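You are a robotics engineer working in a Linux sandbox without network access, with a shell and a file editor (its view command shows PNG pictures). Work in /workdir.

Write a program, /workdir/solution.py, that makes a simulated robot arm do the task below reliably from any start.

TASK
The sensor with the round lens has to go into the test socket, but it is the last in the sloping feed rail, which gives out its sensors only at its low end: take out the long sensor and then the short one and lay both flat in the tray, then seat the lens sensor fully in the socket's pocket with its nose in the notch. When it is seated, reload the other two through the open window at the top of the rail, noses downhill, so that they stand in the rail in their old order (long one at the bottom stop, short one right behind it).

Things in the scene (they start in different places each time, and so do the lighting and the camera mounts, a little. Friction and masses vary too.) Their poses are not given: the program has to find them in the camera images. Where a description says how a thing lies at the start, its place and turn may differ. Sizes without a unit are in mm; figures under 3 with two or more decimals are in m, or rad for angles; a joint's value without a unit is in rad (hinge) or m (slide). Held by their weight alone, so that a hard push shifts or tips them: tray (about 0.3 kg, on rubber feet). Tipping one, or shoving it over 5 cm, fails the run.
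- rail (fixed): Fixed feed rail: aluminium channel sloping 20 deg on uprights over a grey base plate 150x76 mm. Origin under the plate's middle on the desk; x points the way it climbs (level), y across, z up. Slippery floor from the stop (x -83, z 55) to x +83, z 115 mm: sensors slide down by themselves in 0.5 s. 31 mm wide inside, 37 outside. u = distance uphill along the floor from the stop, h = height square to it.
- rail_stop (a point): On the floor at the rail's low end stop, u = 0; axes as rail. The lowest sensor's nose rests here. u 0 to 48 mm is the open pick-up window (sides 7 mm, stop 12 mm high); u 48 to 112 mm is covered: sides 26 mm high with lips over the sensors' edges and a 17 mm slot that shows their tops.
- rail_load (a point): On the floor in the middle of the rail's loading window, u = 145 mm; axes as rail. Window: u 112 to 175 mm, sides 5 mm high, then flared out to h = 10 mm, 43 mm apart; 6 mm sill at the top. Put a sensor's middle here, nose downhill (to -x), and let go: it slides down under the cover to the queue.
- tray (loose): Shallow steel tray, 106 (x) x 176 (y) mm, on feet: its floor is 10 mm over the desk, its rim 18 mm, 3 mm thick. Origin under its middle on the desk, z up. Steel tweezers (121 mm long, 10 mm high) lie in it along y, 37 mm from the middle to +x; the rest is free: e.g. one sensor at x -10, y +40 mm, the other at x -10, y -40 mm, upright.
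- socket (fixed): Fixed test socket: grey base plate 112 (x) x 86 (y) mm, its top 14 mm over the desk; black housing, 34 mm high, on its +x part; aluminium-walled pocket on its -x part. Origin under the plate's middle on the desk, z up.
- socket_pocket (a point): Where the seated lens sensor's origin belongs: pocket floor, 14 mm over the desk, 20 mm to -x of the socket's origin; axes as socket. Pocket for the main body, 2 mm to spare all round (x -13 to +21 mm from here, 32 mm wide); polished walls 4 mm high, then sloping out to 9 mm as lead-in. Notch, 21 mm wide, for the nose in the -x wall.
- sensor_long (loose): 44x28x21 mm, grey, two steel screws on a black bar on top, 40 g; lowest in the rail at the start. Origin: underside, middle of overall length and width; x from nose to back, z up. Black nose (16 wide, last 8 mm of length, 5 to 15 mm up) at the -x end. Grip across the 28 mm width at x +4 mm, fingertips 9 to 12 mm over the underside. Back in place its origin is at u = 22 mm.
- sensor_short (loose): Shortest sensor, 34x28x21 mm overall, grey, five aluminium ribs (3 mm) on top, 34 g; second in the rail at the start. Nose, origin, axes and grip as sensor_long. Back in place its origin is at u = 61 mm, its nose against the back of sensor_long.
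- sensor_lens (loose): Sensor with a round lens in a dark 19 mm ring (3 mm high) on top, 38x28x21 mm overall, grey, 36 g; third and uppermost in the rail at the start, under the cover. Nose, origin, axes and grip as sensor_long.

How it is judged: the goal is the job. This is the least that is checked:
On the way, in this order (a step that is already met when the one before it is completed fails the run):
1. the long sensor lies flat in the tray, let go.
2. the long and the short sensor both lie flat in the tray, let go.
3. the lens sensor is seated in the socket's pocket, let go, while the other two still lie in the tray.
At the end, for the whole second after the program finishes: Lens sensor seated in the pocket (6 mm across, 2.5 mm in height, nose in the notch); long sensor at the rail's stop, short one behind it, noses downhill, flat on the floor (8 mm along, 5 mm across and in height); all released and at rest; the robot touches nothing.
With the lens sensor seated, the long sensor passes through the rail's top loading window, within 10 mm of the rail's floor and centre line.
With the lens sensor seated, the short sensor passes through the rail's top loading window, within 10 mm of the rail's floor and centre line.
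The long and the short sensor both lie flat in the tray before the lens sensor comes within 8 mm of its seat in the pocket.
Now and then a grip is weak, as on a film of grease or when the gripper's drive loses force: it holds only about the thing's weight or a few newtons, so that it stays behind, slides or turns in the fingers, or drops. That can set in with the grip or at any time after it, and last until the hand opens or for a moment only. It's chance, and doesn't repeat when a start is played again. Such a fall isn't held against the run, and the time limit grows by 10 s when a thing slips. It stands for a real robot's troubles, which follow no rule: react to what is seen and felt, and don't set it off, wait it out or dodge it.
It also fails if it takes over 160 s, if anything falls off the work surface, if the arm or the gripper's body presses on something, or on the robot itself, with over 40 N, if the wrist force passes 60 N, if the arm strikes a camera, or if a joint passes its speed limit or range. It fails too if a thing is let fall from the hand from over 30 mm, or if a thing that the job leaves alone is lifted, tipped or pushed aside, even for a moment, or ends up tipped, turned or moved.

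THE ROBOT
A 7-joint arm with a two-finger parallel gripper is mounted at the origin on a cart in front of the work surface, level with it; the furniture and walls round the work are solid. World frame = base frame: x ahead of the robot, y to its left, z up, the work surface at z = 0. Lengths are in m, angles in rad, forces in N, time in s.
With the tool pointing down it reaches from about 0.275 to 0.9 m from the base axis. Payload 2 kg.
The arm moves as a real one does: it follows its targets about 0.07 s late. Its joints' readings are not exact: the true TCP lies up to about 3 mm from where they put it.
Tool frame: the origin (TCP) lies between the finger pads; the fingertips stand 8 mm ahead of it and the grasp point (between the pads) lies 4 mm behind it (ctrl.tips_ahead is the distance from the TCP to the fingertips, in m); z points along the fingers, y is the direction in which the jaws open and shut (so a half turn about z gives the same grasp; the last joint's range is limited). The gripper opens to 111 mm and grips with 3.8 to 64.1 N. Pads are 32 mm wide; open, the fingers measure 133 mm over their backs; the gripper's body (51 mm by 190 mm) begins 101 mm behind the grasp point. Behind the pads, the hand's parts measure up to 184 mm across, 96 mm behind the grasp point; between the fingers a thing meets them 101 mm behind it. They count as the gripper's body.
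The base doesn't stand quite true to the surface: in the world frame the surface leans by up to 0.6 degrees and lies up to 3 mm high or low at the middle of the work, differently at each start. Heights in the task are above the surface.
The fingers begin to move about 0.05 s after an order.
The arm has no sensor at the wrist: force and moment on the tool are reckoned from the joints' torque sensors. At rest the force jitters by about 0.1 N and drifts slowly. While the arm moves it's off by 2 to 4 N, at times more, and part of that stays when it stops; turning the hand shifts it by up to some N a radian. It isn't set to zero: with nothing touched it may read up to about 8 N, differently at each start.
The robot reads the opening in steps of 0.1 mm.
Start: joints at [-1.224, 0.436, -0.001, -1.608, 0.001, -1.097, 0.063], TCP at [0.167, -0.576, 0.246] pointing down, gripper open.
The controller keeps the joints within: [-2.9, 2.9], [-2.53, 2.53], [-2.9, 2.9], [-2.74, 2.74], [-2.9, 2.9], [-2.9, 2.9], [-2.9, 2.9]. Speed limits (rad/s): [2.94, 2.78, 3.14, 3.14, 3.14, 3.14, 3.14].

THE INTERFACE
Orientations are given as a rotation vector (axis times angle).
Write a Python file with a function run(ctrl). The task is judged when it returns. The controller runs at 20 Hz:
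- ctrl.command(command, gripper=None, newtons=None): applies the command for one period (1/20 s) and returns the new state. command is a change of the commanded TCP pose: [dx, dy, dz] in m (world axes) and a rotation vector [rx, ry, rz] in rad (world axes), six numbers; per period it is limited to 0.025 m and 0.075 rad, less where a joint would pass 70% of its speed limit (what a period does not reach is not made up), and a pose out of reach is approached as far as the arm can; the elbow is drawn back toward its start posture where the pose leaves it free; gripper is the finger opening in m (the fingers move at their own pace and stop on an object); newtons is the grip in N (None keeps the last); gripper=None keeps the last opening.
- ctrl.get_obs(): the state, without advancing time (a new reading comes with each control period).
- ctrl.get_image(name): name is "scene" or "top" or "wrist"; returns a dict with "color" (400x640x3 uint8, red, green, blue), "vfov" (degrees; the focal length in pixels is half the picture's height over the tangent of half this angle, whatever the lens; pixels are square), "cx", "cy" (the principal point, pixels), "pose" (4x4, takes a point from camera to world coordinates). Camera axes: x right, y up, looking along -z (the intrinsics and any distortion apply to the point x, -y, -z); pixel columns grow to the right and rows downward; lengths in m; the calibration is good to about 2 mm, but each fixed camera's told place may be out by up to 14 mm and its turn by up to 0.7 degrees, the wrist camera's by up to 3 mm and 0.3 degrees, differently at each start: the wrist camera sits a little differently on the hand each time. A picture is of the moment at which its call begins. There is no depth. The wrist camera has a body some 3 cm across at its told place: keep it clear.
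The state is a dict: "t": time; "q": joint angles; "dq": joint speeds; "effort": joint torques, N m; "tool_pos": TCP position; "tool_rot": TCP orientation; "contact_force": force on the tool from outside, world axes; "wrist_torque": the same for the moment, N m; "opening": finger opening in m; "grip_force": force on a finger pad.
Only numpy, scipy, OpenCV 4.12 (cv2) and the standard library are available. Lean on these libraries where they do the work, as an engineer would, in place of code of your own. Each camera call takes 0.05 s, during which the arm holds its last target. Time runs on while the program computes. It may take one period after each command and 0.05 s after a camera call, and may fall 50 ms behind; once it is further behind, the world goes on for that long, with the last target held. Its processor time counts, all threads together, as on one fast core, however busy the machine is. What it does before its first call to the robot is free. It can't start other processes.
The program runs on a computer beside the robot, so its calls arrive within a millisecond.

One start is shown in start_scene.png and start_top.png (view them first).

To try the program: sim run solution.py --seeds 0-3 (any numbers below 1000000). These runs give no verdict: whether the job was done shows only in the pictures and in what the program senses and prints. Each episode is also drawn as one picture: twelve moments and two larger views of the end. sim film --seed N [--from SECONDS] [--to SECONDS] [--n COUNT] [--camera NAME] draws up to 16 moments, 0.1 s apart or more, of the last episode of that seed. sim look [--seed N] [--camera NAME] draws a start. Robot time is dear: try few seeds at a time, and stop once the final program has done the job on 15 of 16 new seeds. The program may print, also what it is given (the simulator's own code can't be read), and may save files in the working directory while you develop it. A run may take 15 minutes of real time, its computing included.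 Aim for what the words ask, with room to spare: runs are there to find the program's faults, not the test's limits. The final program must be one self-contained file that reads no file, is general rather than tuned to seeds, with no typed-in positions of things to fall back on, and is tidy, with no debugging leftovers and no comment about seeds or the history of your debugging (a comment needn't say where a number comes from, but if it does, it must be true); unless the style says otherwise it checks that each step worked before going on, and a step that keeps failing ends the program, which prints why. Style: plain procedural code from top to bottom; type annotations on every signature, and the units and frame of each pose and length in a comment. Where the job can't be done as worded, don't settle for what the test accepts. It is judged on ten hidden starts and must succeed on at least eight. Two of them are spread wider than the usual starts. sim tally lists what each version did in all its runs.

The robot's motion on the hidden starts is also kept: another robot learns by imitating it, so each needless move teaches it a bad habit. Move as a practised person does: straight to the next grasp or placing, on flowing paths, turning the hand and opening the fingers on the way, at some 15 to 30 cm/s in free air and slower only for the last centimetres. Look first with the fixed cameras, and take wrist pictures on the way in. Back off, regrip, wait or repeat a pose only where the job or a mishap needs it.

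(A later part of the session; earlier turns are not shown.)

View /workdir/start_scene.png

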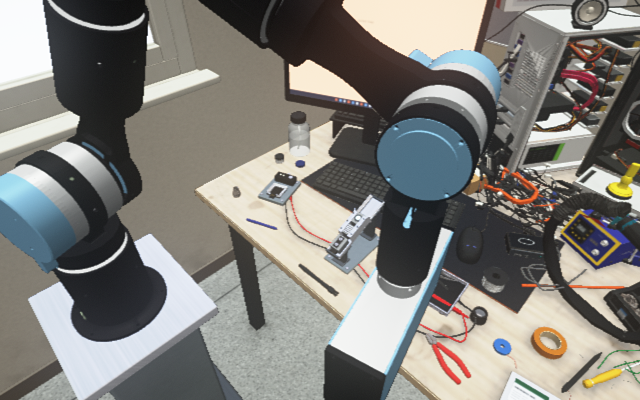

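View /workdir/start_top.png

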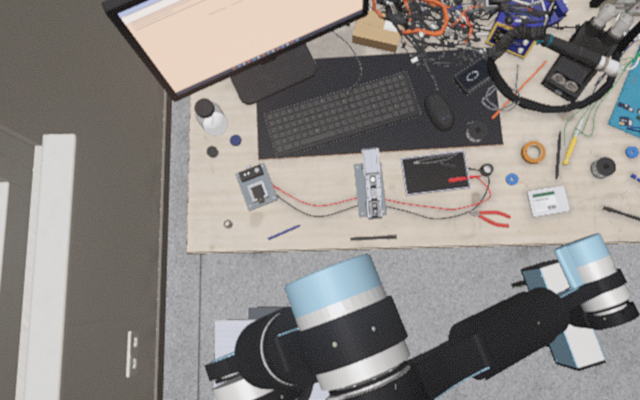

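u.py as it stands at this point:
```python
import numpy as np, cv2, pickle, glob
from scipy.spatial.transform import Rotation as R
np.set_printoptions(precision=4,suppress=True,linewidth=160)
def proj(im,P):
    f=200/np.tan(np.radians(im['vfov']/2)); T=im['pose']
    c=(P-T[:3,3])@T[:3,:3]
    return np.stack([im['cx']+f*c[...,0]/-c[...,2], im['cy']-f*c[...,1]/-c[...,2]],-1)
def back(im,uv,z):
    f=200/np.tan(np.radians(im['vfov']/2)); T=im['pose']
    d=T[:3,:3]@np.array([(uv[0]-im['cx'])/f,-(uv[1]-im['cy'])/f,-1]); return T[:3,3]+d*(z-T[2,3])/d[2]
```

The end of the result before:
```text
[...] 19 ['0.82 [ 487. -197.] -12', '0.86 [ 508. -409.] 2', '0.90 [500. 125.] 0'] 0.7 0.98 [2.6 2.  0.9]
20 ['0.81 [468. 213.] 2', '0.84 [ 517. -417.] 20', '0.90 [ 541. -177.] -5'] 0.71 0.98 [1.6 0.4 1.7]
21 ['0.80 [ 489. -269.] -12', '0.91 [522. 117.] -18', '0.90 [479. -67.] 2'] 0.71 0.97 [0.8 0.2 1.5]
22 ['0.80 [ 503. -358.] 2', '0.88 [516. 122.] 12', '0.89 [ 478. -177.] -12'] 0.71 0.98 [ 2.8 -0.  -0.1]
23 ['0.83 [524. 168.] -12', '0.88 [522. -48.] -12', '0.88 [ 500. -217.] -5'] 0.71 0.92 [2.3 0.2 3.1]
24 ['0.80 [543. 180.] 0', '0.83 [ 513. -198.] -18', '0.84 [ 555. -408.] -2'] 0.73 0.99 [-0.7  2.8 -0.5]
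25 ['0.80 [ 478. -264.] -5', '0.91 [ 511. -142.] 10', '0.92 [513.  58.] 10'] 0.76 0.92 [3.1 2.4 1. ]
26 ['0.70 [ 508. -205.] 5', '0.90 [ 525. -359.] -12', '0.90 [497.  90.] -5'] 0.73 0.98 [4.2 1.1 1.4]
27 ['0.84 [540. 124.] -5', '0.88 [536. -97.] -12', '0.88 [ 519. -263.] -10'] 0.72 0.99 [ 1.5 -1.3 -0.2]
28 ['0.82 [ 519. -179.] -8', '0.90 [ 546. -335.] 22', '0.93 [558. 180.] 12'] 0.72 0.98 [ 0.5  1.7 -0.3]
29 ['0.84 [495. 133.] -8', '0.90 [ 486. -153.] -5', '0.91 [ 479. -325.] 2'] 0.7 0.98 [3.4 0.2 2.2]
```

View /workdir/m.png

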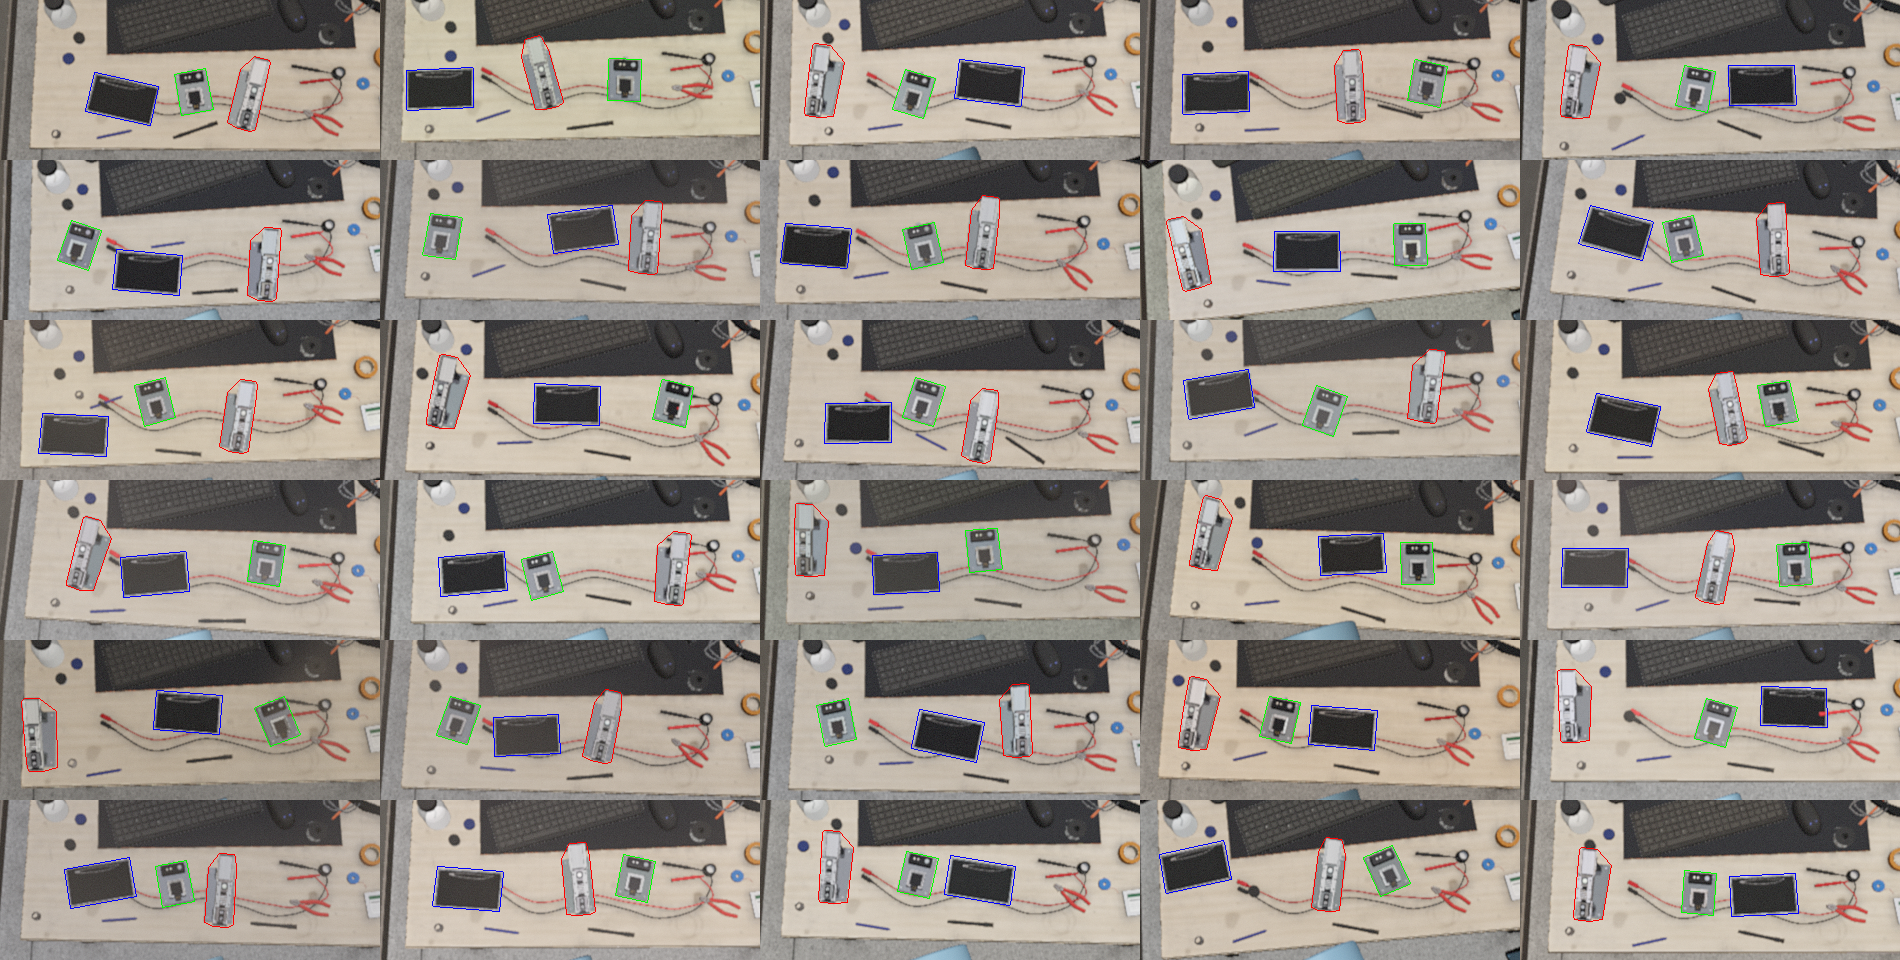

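```bash
cd /workdir; cat src/*.py harness.py > dev.py; time sim run dev.py --seeds 0
```

```text
seed 0: ran (29.82 s, 0.38 s of it while the program computed)
  peaks (forces smoothed over 0.04 s; joint_speed as a share of its limit): {'wrist_N': 31.65, 'joint_speed': 0.45}
  printed:
    1.73 rail 0.17 0.81 0.86 [ 465.  -331.7    0. ] [  0.4   0.  -13. ]
    2.02 rail 0.1 0.9 0.89 [ 465.  -333.     0.5] [  0.4   0.2 -13. ]
    2.23 rail 0.045 0 0.85 [ 465.6 -333.4    0. ] [  0.5   0.1 -13. ]
    tray [466.3   1.3   0. ] [  0.    0.  -12.5]
    socket [ 485.8 -189.6    0. ] [ 0.  0. 10.]
    grip True 0.027938 19.99552845954895 [-0.1  0.3  0.4] [-0.  0.  0.]
    4.72 tray 0.1 0.7 0.78 [461.   -0.4   2.4] [  0.    0.  -11.7]
    5.03 tray 0.045 0 0.9 [461.2  -0.3   1.2] [  0.1  -0.  -11.6]
    touch True [ 0.   0.8 -0. ] [0.  0.  0.1]
    7.88 rail 0.045 0 0.82 [ 466.  -333.2    0.2] [  0.7   0.2 -13. ]
    grip True 0.027816 20.019308030605316 [-0.2  1.4 -0.1] [-0.1  0.   0.1]
    10.18 tray 0.1 0.76 0.79 [460.6  -0.9   3.7] [  0.2   0.1 -11.6]
    10.47 tray 0.045 0 0.89 [460.7  -0.3   2.5] [  0.2   0.  -11.8]
    touch True [ 0.1  0.4 -0.8] [-0.   0.   0.1]
    13.18 rail 0.045 0 0.76 [ 465.6 -333.2    0.5] [  0.7   0.3 -12.8]
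    grip True 0.027816 20.019998252391815 [-0.5  1.2 -0.1] [-0.1  0.   0.1]
    15.07 socket 0.1 0.93 0.94 [ 482.1 -188.9    1.3] [0.1 0.1 9.9]
    15.32 socket 0.045 0 0.91 [ 482.4 -188.8    0.8] [0.3 0.2 9.8]
    touch True [0.6 0.6 0.3] [0.  0.  0.1]
    17.77 long 0.045 0 0.9 [457.2  37.7  11.2] [  0.1  -0.  -11.9]
    grip True 0.027938 19.99052256345749 [-0.2 -0.4  0.2] [-0. -0. -0.]
    20.32 rail 0.1 0.7 0.94 [ 466.3 -334.2   -0.9] [  0.5   0.1 -12.9]
    20.62 rail 0.045 0 1.0 [ 465.6 -334.6    0.3] [  0.5  -0.1 -12.7]
    touch True [-0.3 -1.4  0. ] [-0.  -0.  -0.2]
    23.52 short 0.045 0 0.94 [442.7 -31.8  11.5] [  0.2   0.  -11.4]
    grip True 0.027938 19.996900856494904 [-0.4 -0.2  0.9] [ 0.  -0.1 -0. ]
    25.82 rail 0.1 0.8 0.97 [ 466.5 -334.1   -0.5] [  0.4  -0.2 -12.9]
    26.12 rail 0.045 0 0.99 [ 465.7 -334.7    0.5] [  0.4  -0.2 -12.7]
    touch True [-0.3 -1.3 -0.4] [-0.  -0.  -0.2]
    data/r_217896192.pkl
seed 0 drawn, picture: /workdir/pics/film_6_0.png
1 run

real	0m58.958s
user	0m0.029s
sys	0m0.008s
```

View /workdir/pics/film_6_0.png

```bash
cd /workdir; cat > sh.py <<'E'
from u import *
import sys
log,ims=pickle.load(open(sys.argv[1],'rb'))
a=sys.argv[2:]
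if a and a[0]=='im':
    L=[cv2.putText(x['color'][:330,140:540,::-1].copy(),'%.1f'%x['obs']['t'],(5,20),0,.6,(0,255,0),2) for x in ims if float(a[1])<=x['obs']['t']<=float(a[2])]
    L+=[L[0]*0]*(-len(L)%5);cv2.imwrite('m.png',np.vstack([np.hstack(L[i:i+5]) for i in range(0,len(L),5)]))
else:
  c=ims[0]['obs']['tool_pos']+np.cumsum([l[1][:3] for l in log],0)
  for t0,t1 in zip(a[::2],a[1::2]):
    for (o,cm,g),p in zip(log,c):
        if float(t0)<=o['t']<=float(t1): print('%.2f'%o['t'],(o['tool_pos']*1000).round(1),((p-o['tool_pos'])*1000).round(1),o['contact_force'].round(1),round(o['opening']*1000,1),round(o['grip_force'],1),o['q'][4:].round(2))
    print()
E
python3 sh.py data/r_217896192.pkl im 1 99; python3 sh.py data/r_217896192.pkl 5.2 6.5 8.0 9.2 15.6 16.7 20.9 22
```

View /workdir/m.png

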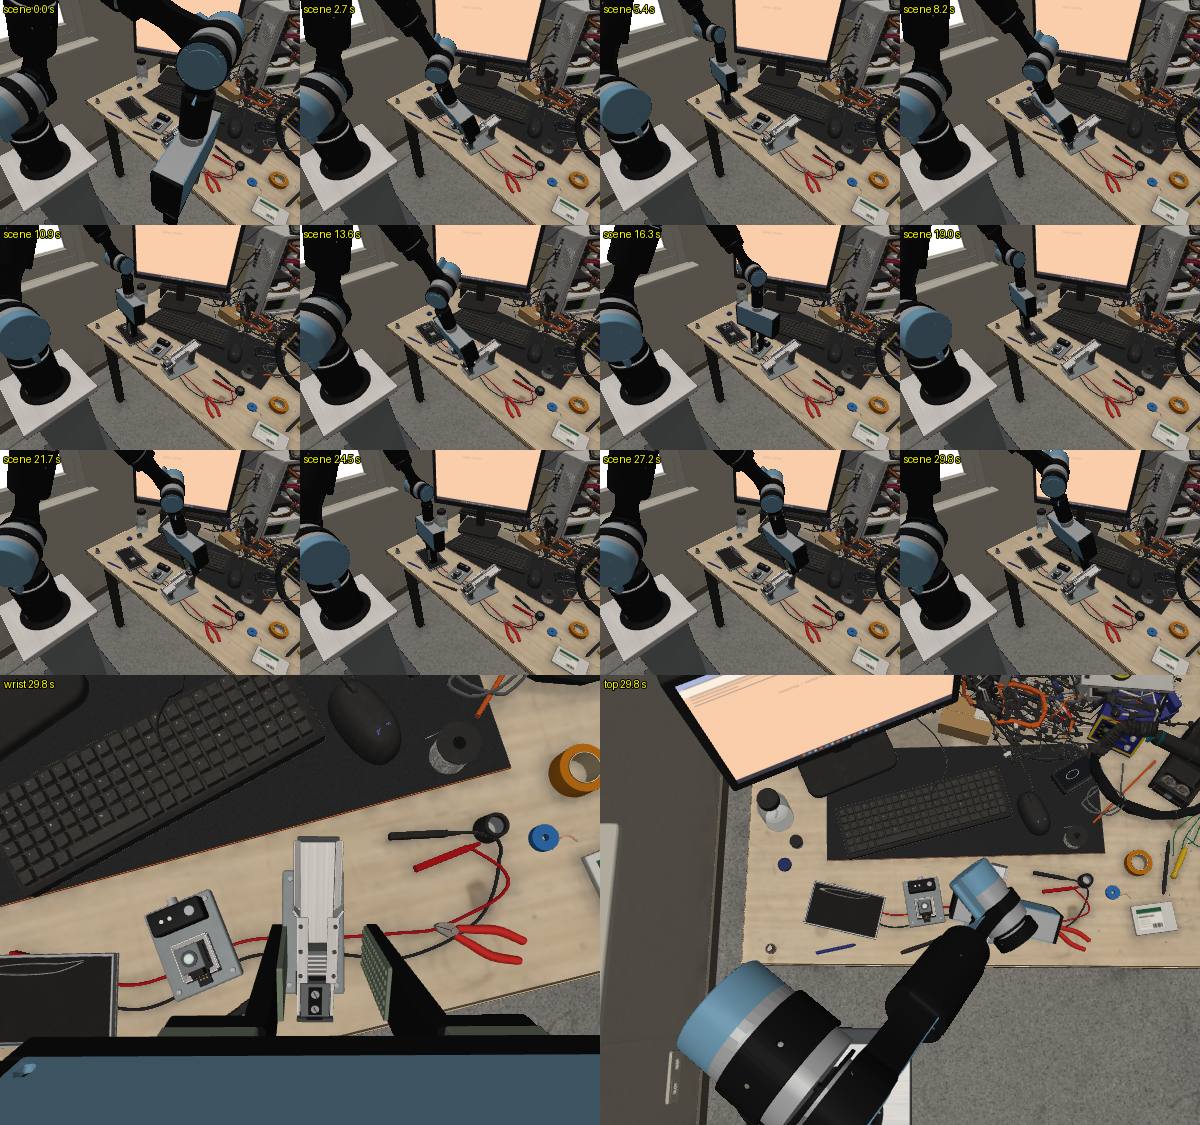

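```text
5.22 [462.5  35.7  55.7] [-0.4  0.1 -7.8] [-6.2 -0.1 -4.9] 27.9 20.0 [ 0.03 -0.52  0.33]
5.28 [461.8  34.5  50.9] [ 0.3  1.2 -6.7] [-6.4 -0.3 -5.4] 27.9 20.0 [ 0.04 -0.51  0.33]
5.33 [461.8  34.   46.8] [ 0.4  1.8 -5.6] [-5.9  0.4 -6.5] 27.9 20.0 [ 0.04 -0.5   0.32]
5.38 [462.2  34.   43.5] [ 0.1  2.  -4.6] [-5.9  0.7 -5.5] 27.9 20.0 [ 0.04 -0.49  0.32]
5.42 [462.5  34.2  40.8] [-0.2  1.9 -3.9] [-5.8  0.3 -5.5] 27.9 20.0 [ 0.04 -0.48  0.32]
5.47 [462.7  34.4  38.7] [-0.5  1.8 -3.2] [-5.8  0.2 -5.4] 27.9 20.0 [ 0.04 -0.48  0.32]
5.53 [462.8  34.7  37. ] [-0.6  1.6 -2.8] [-5.6 -0.3 -5.5] 27.9 20.0 [ 0.04 -0.47  0.32]
5.58 [462.7  35.2  35.7] [-0.6  1.2 -2.4] [-5.5  0.1 -5.7] 27.9 20.0 [ 0.05 -0.47  0.32]
5.62 [462.7  35.9  34.7] [-0.6  0.5 -2.3] [-5.9  0.4 -5.7] 27.9 20.0 [ 0.05 -0.47  0.31]
5.67 [462.6  36.3  33.8] [-0.6  0.  -2.1] [-5.6  0.1 -5.4] 27.9 20.0 [ 0.05 -0.47  0.31]
5.72 [462.5  36.3  33. ] [-0.5 -0.  -2.1] [-5.4 -0.2 -5.4] 27.9 20.0 [ 0.05 -0.46  0.31]
5.78 [462.5  36.2  32.3] [-0.5  0.1 -2.1] [-5.7  0.1 -5.4] 27.9 20.0 [ 0.05 -0.46  0.31]
5.83 [462.4  36.1  31.6] [-0.4  0.2 -2.1] [-5.7  0.3 -5.6] 27.9 20.0 [ 0.05 -0.46  0.31]
5.88 [462.4  36.   31. ] [-0.5  0.3 -2.3] [-6.5  1.1 19.2] 27.9 20.0 [ 0.05 -0.46  0.31]
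5.92 [462.5  35.9  30.8] [-0.5  0.4 -0.9] [-9.9  3.6 31. ] 27.9 20.0 [ 0.05 -0.46  0.31]
5.97 [462.5  35.9  30.9] [-0.5  0.4 -1. ] [-7.4  1.9 14. ] 27.9 20.0 [ 0.05 -0.46  0.31]
6.03 [462.4  35.9  30.8] [-0.4  0.3 -0.9] [-5.   0.6 -4.7] 34.2 0.0 [ 0.05 -0.46  0.31]
6.08 [462.3  36.   30.8] [-0.3  0.3 -0.9] [-5.2  0.6 -5.1] 43.9 0.0 [ 0.06 -0.46  0.31]
6.12 [462.2  36.   30.8] [-0.2  0.3  0.2] [-5.3  0.7 -5.4] 47.8 0.0 [ 0.06 -0.46  0.31]
6.17 [461.8  35.8  30.9] [0.2 0.3 1.3] [-5.1  0.7 -5.6] 49.3 0.0 [ 0.06 -0.46  0.3 ]
6.22 [461.   35.6  31.4] [1.1 0.4 2.9] [-5.3  0.1 -6.3] 49.8 0.0 [ 0.06 -0.46  0.3 ]
6.28 [460.4  35.3  32.9] [1.9 0.6 4.4] [-5.3  0.6 -6.7] 49.9 0.0 [ 0.06 -0.47  0.3 ]
6.33 [460.6  35.1  35.5] [2.1 0.8 5.8] [-5.5  0.8 -6.6] 50.0 0.0 [ 0.06 -0.47  0.3 ]
6.38 [461.   35.   39.3] [1.8 0.8 7.4] [-4.7  0.8 -6.8] 50.0 0.0 [ 0.06 -0.48  0.3 ]
6.42 [461.5  35.   44.6] [1.5 0.8 9.3] [-5.7  0.6 -6.5] 50.0 0.0 [ 0.06 -0.5   0.3 ]
6.47 [461.7  35.1  51.5] [ 1.3  0.7 11.5] [-5.6  1.  -6.3] 50.0 0.0 [ 0.06 -0.51  0.3 ]

8.03 [ 383.2 -317.7  118.7] [  4.8   1.7 -11. ] [-6.1  0.2 -6.4] 50.0 0.0 [ 0.42 -0.32 -0.87]
8.07 [ 384.6 -321.7  114.1] [  5.6   5.4 -12.1] [-5.1 -0.  -6.6] 50.0 0.0 [ 0.43 -0.31 -0.89]
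8.12 [ 387.1 -322.1  107.9] [  5.    5.8 -10.7] [-5.1  0.1 -6.8] 50.0 0.0 [ 0.44 -0.29 -0.9 ]
8.18 [ 389.8 -319.9  101.2] [ 3.8  3.7 -7.9] [-4.9  0.4 -7.5] 50.0 0.0 [ 0.44 -0.28 -0.9 ]
8.22 [ 392.4 -317.1   95.1] [ 2.6  0.9 -5.2] [-5.4  0.6 -7.1] 50.0 0.0 [ 0.45 -0.27 -0.91]
8.28 [ 394.6 -315.1   90.5] [ 1.3 -1.3 -3. ] [-5.3  0.6 -7.1] 50.0 0.0 [ 0.45 -0.27 -0.91]
8.32 [ 396.2 -314.2   87.3] [ 0.3 -2.7 -1.7] [-5.5 -0.  -6.4] 50.0 0.0 [ 0.45 -0.26 -0.91]
8.38 [ 397.4 -314.3   85.4] [-0.4 -3.2 -1.2] [-5.5  0.1 -6.9] 50.0 0.0 [ 0.45 -0.25 -0.92]
8.43 [ 398.2 -315.1   84.4] [-1.  -3.2 -1.2] [-5.7  0.3 -6.6] 50.0 0.0 [ 0.46 -0.25 -0.92]
8.47 [ 398.6 -316.2   83.9] [-1.3 -2.6 -1.7] [-5.3  0.3 -6.4] 50.0 0.0 [ 0.46 -0.25 -0.92]
8.53 [ 398.7 -317.5   83.6] [-1.3 -1.7 -2.2] [-5.3  0.4 -6.7] 50.0 0.0 [ 0.46 -0.24 -0.92]
8.57 [ 398.5 -318.7   83.1] [-1.1 -0.7 -2.7] [-5.3  0.6 -6.7] 50.0 0.0 [ 0.46 -0.24 -0.92]
8.62 [ 398.2 -319.5   82.4] [-1.   0.1 -2.2] [-5.2  0.2 -7.1] 50.0 0.0 [ 0.46 -0.24 -0.92]
8.68 [ 397.8 -319.8   81.6] [-0.7  0.6 -1.7] [-5.3  0.4 -7. ] 43.7 0.0 [ 0.46 -0.24 -0.92]
8.72 [ 397.5 -319.8   81.1] [-0.3  0.9 -1.3] [-5.2  0.5 -6.9] 32.1 0.0 [ 0.46 -0.24 -0.92]
8.78 [ 397.5 -319.7   81. ] [-0.2  1.1 -1.2] [-9.3  3.   7.4] 27.8 20.0 [ 0.46 -0.24 -0.92]
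8.82 [ 397.5 -319.7   81. ] [-0.2  1.1 -1.2] [-9.5  3.   6.7] 27.8 20.0 [ 0.46 -0.24 -0.92]
8.88 [ 397.5 -319.7   81. ] [-0.6  1.2 -0.2] [-9.2  2.4  5.7] 27.8 20.0 [ 0.46 -0.24 -0.92]
8.93 [ 397.5 -319.6   81.1] [-0.9  1.3  0.8] [-4.4  0.4 -7.4] 27.8 20.0 [ 0.46 -0.24 -0.92]
8.97 [ 397.4 -319.1   81.7] [-1.3  1.2  2.1] [-3.2 -0.7 -7.3] 27.8 20.0 [ 0.46 -0.24 -0.92]
9.03 [ 397.  -318.6   83.1] [-1.8  1.   3.5] [-2.9 -0.9 -7.7] 27.8 20.0 [ 0.46 -0.24 -0.92]
9.07 [ 396.2 -318.2   85.4] [-2.3  1.   4.8] [-2.5 -1.2 -8. ] 27.8 20.0 [ 0.46 -0.25 -0.92]
9.12 [ 394.7 -317.7   88.8] [-2.6  0.8  6.6] [-5.2 -0.4 -8.7] 27.8 20.0 [ 0.46 -0.26 -0.92]
9.18 [ 392.3 -316.7   93.4] [-2.7  0.3  9. ] [-4.9  0.6 -8.6] 27.8 20.0 [ 0.45 -0.27 -0.91]

15.62 [ 466.  -192.4   53.2] [ 1.   0.9 -5.9] [-6.3 -2.3 -5.7] 27.8 20.0 [ 0.02 -0.57 -0.51]
15.68 [ 466.4 -193.1   50. ] [ 0.7  1.7 -5.4] [-5.9 -2.1 -5.9] 27.8 20.0 [ 0.02 -0.57 -0.51]
15.72 [ 466.9 -193.4   47.2] [ 0.2  2.2 -4.9] [-5.4 -1.6 -5.5] 27.8 20.0 [ 0.02 -0.56 -0.51]
15.78 [ 467.2 -193.4   44.7] [-0.   2.4 -4.4] [-6.  -1.5 -6. ] 27.8 20.0 [ 0.02 -0.55 -0.51]
15.82 [ 467.1 -193.2   42.6] [-0.   2.5 -3.8] [-6.6 -1.8 -5.9] 27.8 20.0 [ 0.03 -0.55 -0.51]
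15.88 [ 467.  -192.7   40.7] [ 0.   2.3 -3.2] [-6.9 -1.6 -5.6] 27.8 20.0 [ 0.03 -0.55 -0.51]
15.93 [ 466.9 -192.2   39.2] [ 0.1  1.9 -2.7] [-6.9 -1.  -5.9] 27.8 20.0 [ 0.03 -0.54 -0.51]
15.97 [ 466.9 -191.7   38.1] [ 0.1  1.5 -2.3] [-6.9 -0.9 -5.7] 27.8 20.0 [ 0.03 -0.54 -0.51]
16.02 [ 467.  -191.2   37.1] [-0.1  1.  -2.1] [-6.8 -1.3 -5.4] 27.8 20.0 [ 0.03 -0.54 -0.51]
16.07 [ 467.1 -191.    36.4] [-0.2  0.8 -2.1] [-6.9 -1.1 -5.3] 27.8 20.0 [ 0.03 -0.54 -0.52]
16.12 [ 467.2 -190.9   35.7] [-0.3  0.7 -2.1] [-7.  -1.1 -5.4] 27.8 20.0 [ 0.03 -0.54 -0.52]
16.18 [ 467.3 -190.8   35. ] [-0.4  0.7 -2.2] [-7.1 -1.  -0. ] 27.8 20.0 [ 0.03 -0.53 -0.52]
16.23 [ 467.3 -191.    34.7] [-0.4  0.8 -0.7] [-7.1  1.7 18.9] 27.8 20.0 [ 0.03 -0.53 -0.52]
16.27 [ 467.4 -191.    34.7] [-0.4  0.8 -0.7] [-7.  -0.7  4.9] 27.8 20.0 [ 0.03 -0.53 -0.52]
16.32 [ 467.2 -190.9   34.7] [-0.3  0.7 -0.7] [-6.9 -1.5 -4.5] 34.2 0.0 [ 0.03 -0.53 -0.52]
16.38 [ 467.2 -190.8   34.7] [-0.2  0.6 -0.7] [-7.3 -1.5 -4.9] 43.9 0.0 [ 0.03 -0.53 -0.52]
16.43 [ 467.1 -190.7   34.7] [-0.1  0.5  0.3] [-7.1 -1.4 -5.1] 47.8 0.0 [ 0.04 -0.53 -0.52]
16.48 [ 466.5 -190.6   34.8] [0.4 0.2 1.6] [-6.6 -1.2 -5.4] 49.3 0.0 [ 0.04 -0.54 -0.52]
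16.52 [ 465.8 -190.4   35.5] [ 1.2 -0.2  3.1] [-6.9 -1.4 -5.9] 49.8 0.0 [ 0.04 -0.54 -0.52]
16.57 [ 465.5 -190.5   37. ] [ 1.7 -0.4  4.4] [-6.8 -1.3 -6.2] 49.9 0.0 [ 0.04 -0.54 -0.52]
16.62 [ 465.7 -190.8   39.7] [ 1.7 -0.2  5.6] [-7.4 -1.1 -6.5] 50.0 0.0 [ 0.04 -0.55 -0.52]
16.68 [ 466.1 -191.2   43.5] [ 1.5 -0.   7.1] [-7.2 -1.3 -6.7] 50.0 0.0 [ 0.04 -0.56 -0.52]

20.93 [ 509.4 -344.1  141.6] [ 1.  -0.4 -4.8] [-5.7  0.9 -9.5] 27.9 20.0 [ 0.33 -0.46 -0.66]
20.98 [ 510.9 -342.5  137.3] [ 0.2 -2.4 -2.9] [-5.2  1.3 -8.6] 27.9 20.0 [ 0.33 -0.46 -0.67]
21.02 [ 512.2 -341.9  134.5] [-0.5 -3.5 -2. ] [-5.2  1.4 -8. ] 27.9 20.0 [ 0.33 -0.45 -0.67]
21.07 [ 513.1 -342.5  132.8] [-1.  -3.6 -1.9] [-5.1  1.  -7.7] 27.9 20.0 [ 0.33 -0.45 -0.67]
21.12 [ 513.5 -343.7  131.8] [-1.3 -3.1 -2. ] [-5.3  1.  -7.8] 27.9 20.0 [ 0.33 -0.44 -0.67]
21.18 [ 513.6 -345.   131. ] [-1.2 -2.2 -2.3] [-5.5  1.  -7.3] 27.9 20.0 [ 0.33 -0.44 -0.67]
21.23 [ 513.5 -346.3  130.3] [-1.1 -1.2 -2.6] [-5.1  0.9 -6.9] 27.9 20.0 [ 0.33 -0.44 -0.67]
21.27 [ 513.3 -347.2  129.5] [-0.7 -0.3 -2.9] [-5.2  1.2 -7. ] 27.9 20.0 [ 0.33 -0.43 -0.67]
21.32 [ 513.2 -347.7  128.5] [-0.4  0.3 -2.8] [-5.5  1.3 -7.1] 27.9 20.0 [ 0.33 -0.43 -0.67]
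21.38 [ 513.2 -347.8  127.5] [-0.2  0.3 -2.4] [-5.4  1.3 -6.6] 27.9 20.0 [ 0.33 -0.43 -0.67]
21.43 [ 513.4 -347.8  126.4] [-0.1  0.2 -2.1] [-4.9  1.7 -7. ] 27.9 20.0 [ 0.33 -0.43 -0.67]
21.48 [ 513.6 -347.8  125.6] [ 0.   0.2 -1.9] [-5.3  1.7 -7.1] 27.9 20.0 [ 0.33 -0.43 -0.67]
21.52 [ 513.8 -347.9  124.8] [ 0.   0.2 -1.9] [-7.1  3.1 -1.8] 27.9 23.5 [ 0.33 -0.43 -0.67]
21.57 [ 513.8 -348.   124.5] [-0.4  0.4 -0.5] [-14.2   9.7  22.4] 27.9 36.9 [ 0.33 -0.43 -0.67]
21.62 [ 513.8 -348.   124.7] [-0.4  0.4 -0.6] [-9.4  6.4  7. ] 27.9 29.0 [ 0.33 -0.43 -0.67]
21.68 [ 513.9 -348.   124.9] [-0.4  0.5 -0.8] [-6.7  3.7 -1.6] 34.2 3.0 [ 0.33 -0.43 -0.66]
21.73 [ 513.8 -348.1  124.7] [-0.4  0.5 -0.7] [-5.   1.7 -7.1] 43.9 0.0 [ 0.32 -0.43 -0.66]
21.77 [ 513.7 -348.   124.5] [-0.6  0.4  0.6] [-4.8  1.8 -7.3] 47.8 0.0 [ 0.32 -0.43 -0.66]
21.82 [ 513.4 -348.   124.6] [-0.6  0.8  1.7] [-4.6  1.6 -7.5] 49.3 0.0 [ 0.32 -0.43 -0.66]
21.88 [ 512.9 -347.8  125.3] [-0.6  1.   3.1] [-5.   1.  -7.8] 49.8 0.0 [ 0.32 -0.43 -0.66]
21.93 [ 512.3 -347.2  126.8] [-0.8  0.8  4.4] [-4.8  1.3 -7.6] 49.9 0.0 [ 0.32 -0.43 -0.66]
21.98 [ 511.6 -346.5  129.4] [-1.3  0.4  5.6] [-5.3  1.4 -8.2] 50.0 0.0 [ 0.32 -0.44 -0.66]
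```

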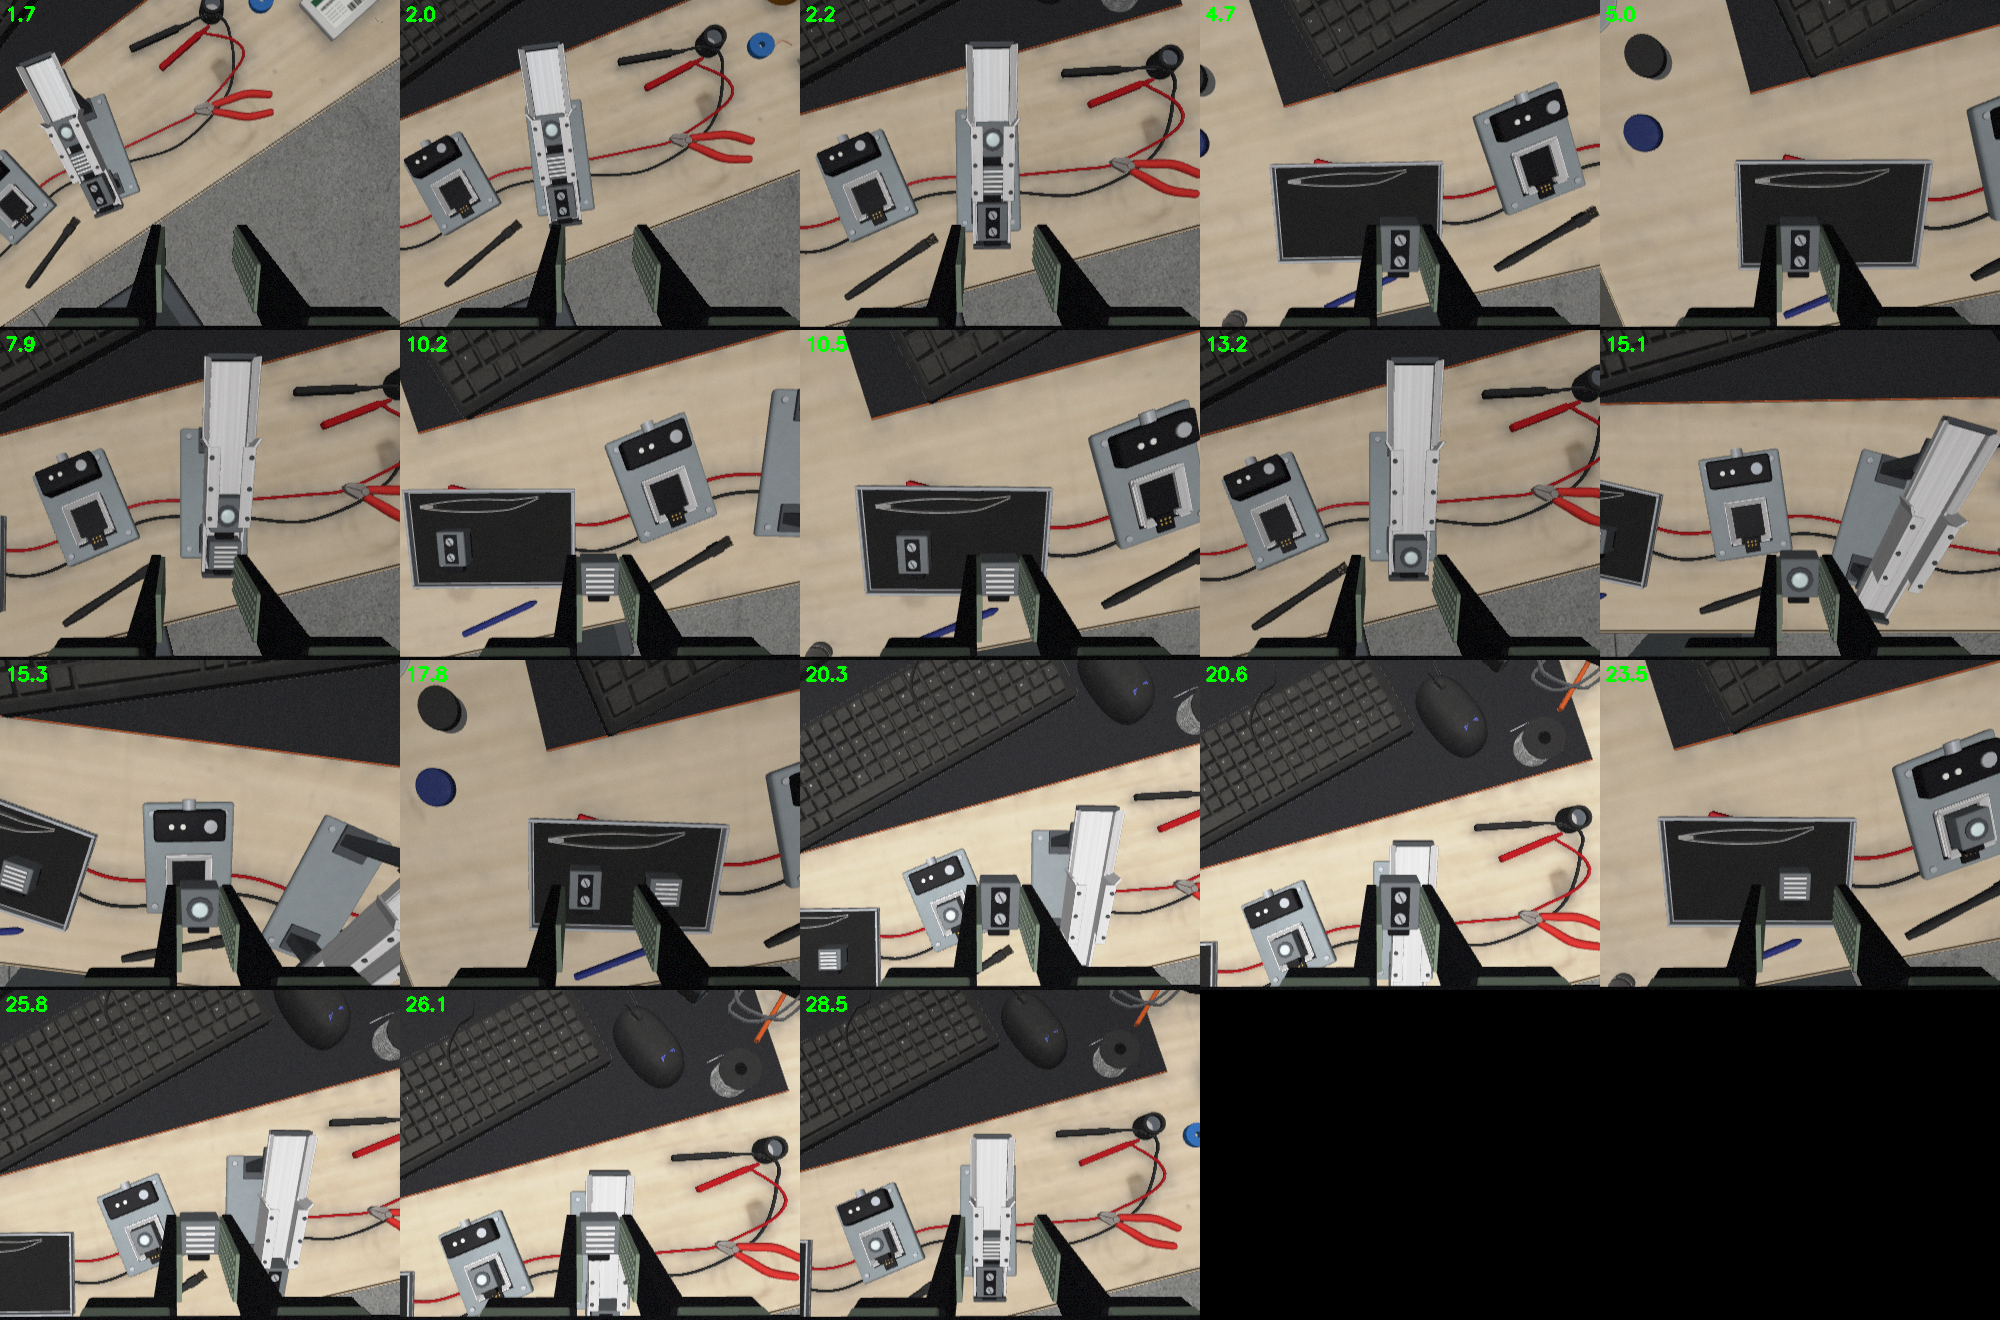

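```bash
cd /workdir; cat > id.py <<'E'
from u import *
import sys
from scipy.signal import lfilter
from scipy.optimize import least_squares
def load(f):
    log,ims=pickle.load(open(f,'rb'));c=ims[0]['obs']['tool_pos']+np.cumsum([l[1][:3] for l in log],0)
    U=[];Y=[];t=log[0][0]['t']-.05
    for (o,_,_),p in zip(log,c):
        for k in range(round((o['t']-t)/.05)-1): U.append(U[-1]);Y.append([np.nan]*3)
        U.append(p);Y.append(o['tool_pos']);t=o['t']
    cyl=lambda P:np.c_[np.hypot(P[:,0],P[:,1]),.5*np.arctan2(P[:,1],P[:,0]),P[:,2]]*1000
    U,Y=cyl(np.array(U)),cyl(np.array(Y));return U-U[0],Y-U[0]
if __name__=='__main__':
  U,Y=load(sys.argv[1])
  for ax in range(3):
    u,y=U[:,ax],Y[:,ax];ok=~np.isnan(y);du=np.diff(u,prepend=0)
    for fr in (0,1):
      def sim(x): return u-lfilter(x[:3],np.r_[1,x[3:5]],du)-fr*lfilter([x[5]],[1,-.5],np.tanh(du/.3))
      s=least_squares(lambda x:(sim(x)-y)[ok],[.8,-.5,0,-1.2,.5,0]);x=s.x
      print(ax,fr,x,np.sqrt(np.mean(s.fun**2)),np.roots(np.r_[1,x[3:5]]),'lag',x[:3].sum()/(1+x[3:5].sum()));print('   step',(1-lfilter(x[:3],np.r_[1,x[3:5]],np.eye(1,16)[0])).round(2))
    A=np.array([np.r_[np.zeros(k),du[:len(du)-k]] for k in range(24)]).T;h=np.linalg.lstsq(A[ok],(u-y)[ok],rcond=None)[0];print('   fir ',(1-h).round(2),np.std((A@h-u+y)[ok]))
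E
python3 id.py data/r_217896192.pkl
```

```text
0 0 [ 0.8037 -0.0336 -0.0702 -0.7636  0.2932  0.    ] 0.9357731417079568 [0.3818+0.3839j 0.3818-0.3839j] lag 1.3214249776717846
   step [0.2  0.42 0.86 1.07 1.09 1.05 1.01 0.99 0.99 1.   1.   1.   1.   1.   1.   1.  ]
0 1 [ 0.7913 -0.0646 -0.0781 -0.7941  0.2982  0.0843] 0.9324341554582637 [0.3971+0.3748j 0.3971-0.3748j] lag 1.2867409212426115
   step [0.21 0.44 0.87 1.06 1.09 1.05 1.01 1.   0.99 1.   1.   1.   1.   1.   1.   1.  ]
   fir  [0.21 0.43 0.86 1.01 1.01 1.07 1.2  1.05 0.94 0.91 0.95 1.01 1.   1.02 1.01 1.   0.99 0.97 0.99 0.98 1.   1.01 1.03 1.02] 0.8525055808537942
1 0 [ 0.9679 -0.4218 -0.0735 -1.1225  0.4895  0.    ] 0.9312943232317085 [0.5613+0.4177j 0.5613-0.4177j] lag 1.288024106008781
   step [0.03 0.34 0.8  1.1  1.21 1.19 1.11 1.03 0.98 0.96 0.97 0.98 1.   1.   1.01 1.01]
1 1 [ 0.9564 -0.4122 -0.0786 -1.117   0.4863  0.1771] 0.9223277003684923 [0.5585+0.4175j 0.5585-0.4175j] lag 1.2608391888881196
   step [0.04 0.34 0.81 1.11 1.21 1.18 1.1  1.03 0.98 0.96 0.97 0.98 1.   1.   1.01 1.  ]
   fir  [0.03 0.3  0.8  1.13 1.22 1.17 1.07 1.05 1.01 0.98 0.97 0.99 1.   0.99 0.99 0.99 0.99 0.98 0.98 1.   1.01 1.01 0.99 0.99] 0.7892357151070483
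2 0 [ 1.376  -0.8466 -0.0492 -0.9697  0.33    0.    ] 1.9094940675143552 [0.4848+0.3081j 0.4848-0.3081j] lag 1.3331034044156256
   step [-0.38  0.51  1.03  1.19  1.17  1.11  1.05  1.01  0.99  0.99  0.99  1.    1.    1.    1.    1.  ]
2 1 [ 1.3021 -0.8705 -0.1057 -1.0049  0.2873  0.4247] 1.8636983622137373 [0.5025+0.1866j 0.5025-0.1866j] lag 1.1541579470337937
   step [-0.3   0.56  1.04  1.17  1.16  1.11  1.06  1.03  1.02  1.01  1.    1.    1.    1.    1.    1.  ]
   fir  [-0.35  0.52  1.01  1.19  1.17  1.11  1.05  1.    0.99  0.99  0.99  1.    0.99  0.99  1.    1.    1.    1.02  1.03  1.01  1.    1.    1.02  1.01] 0.8179847833151961
```

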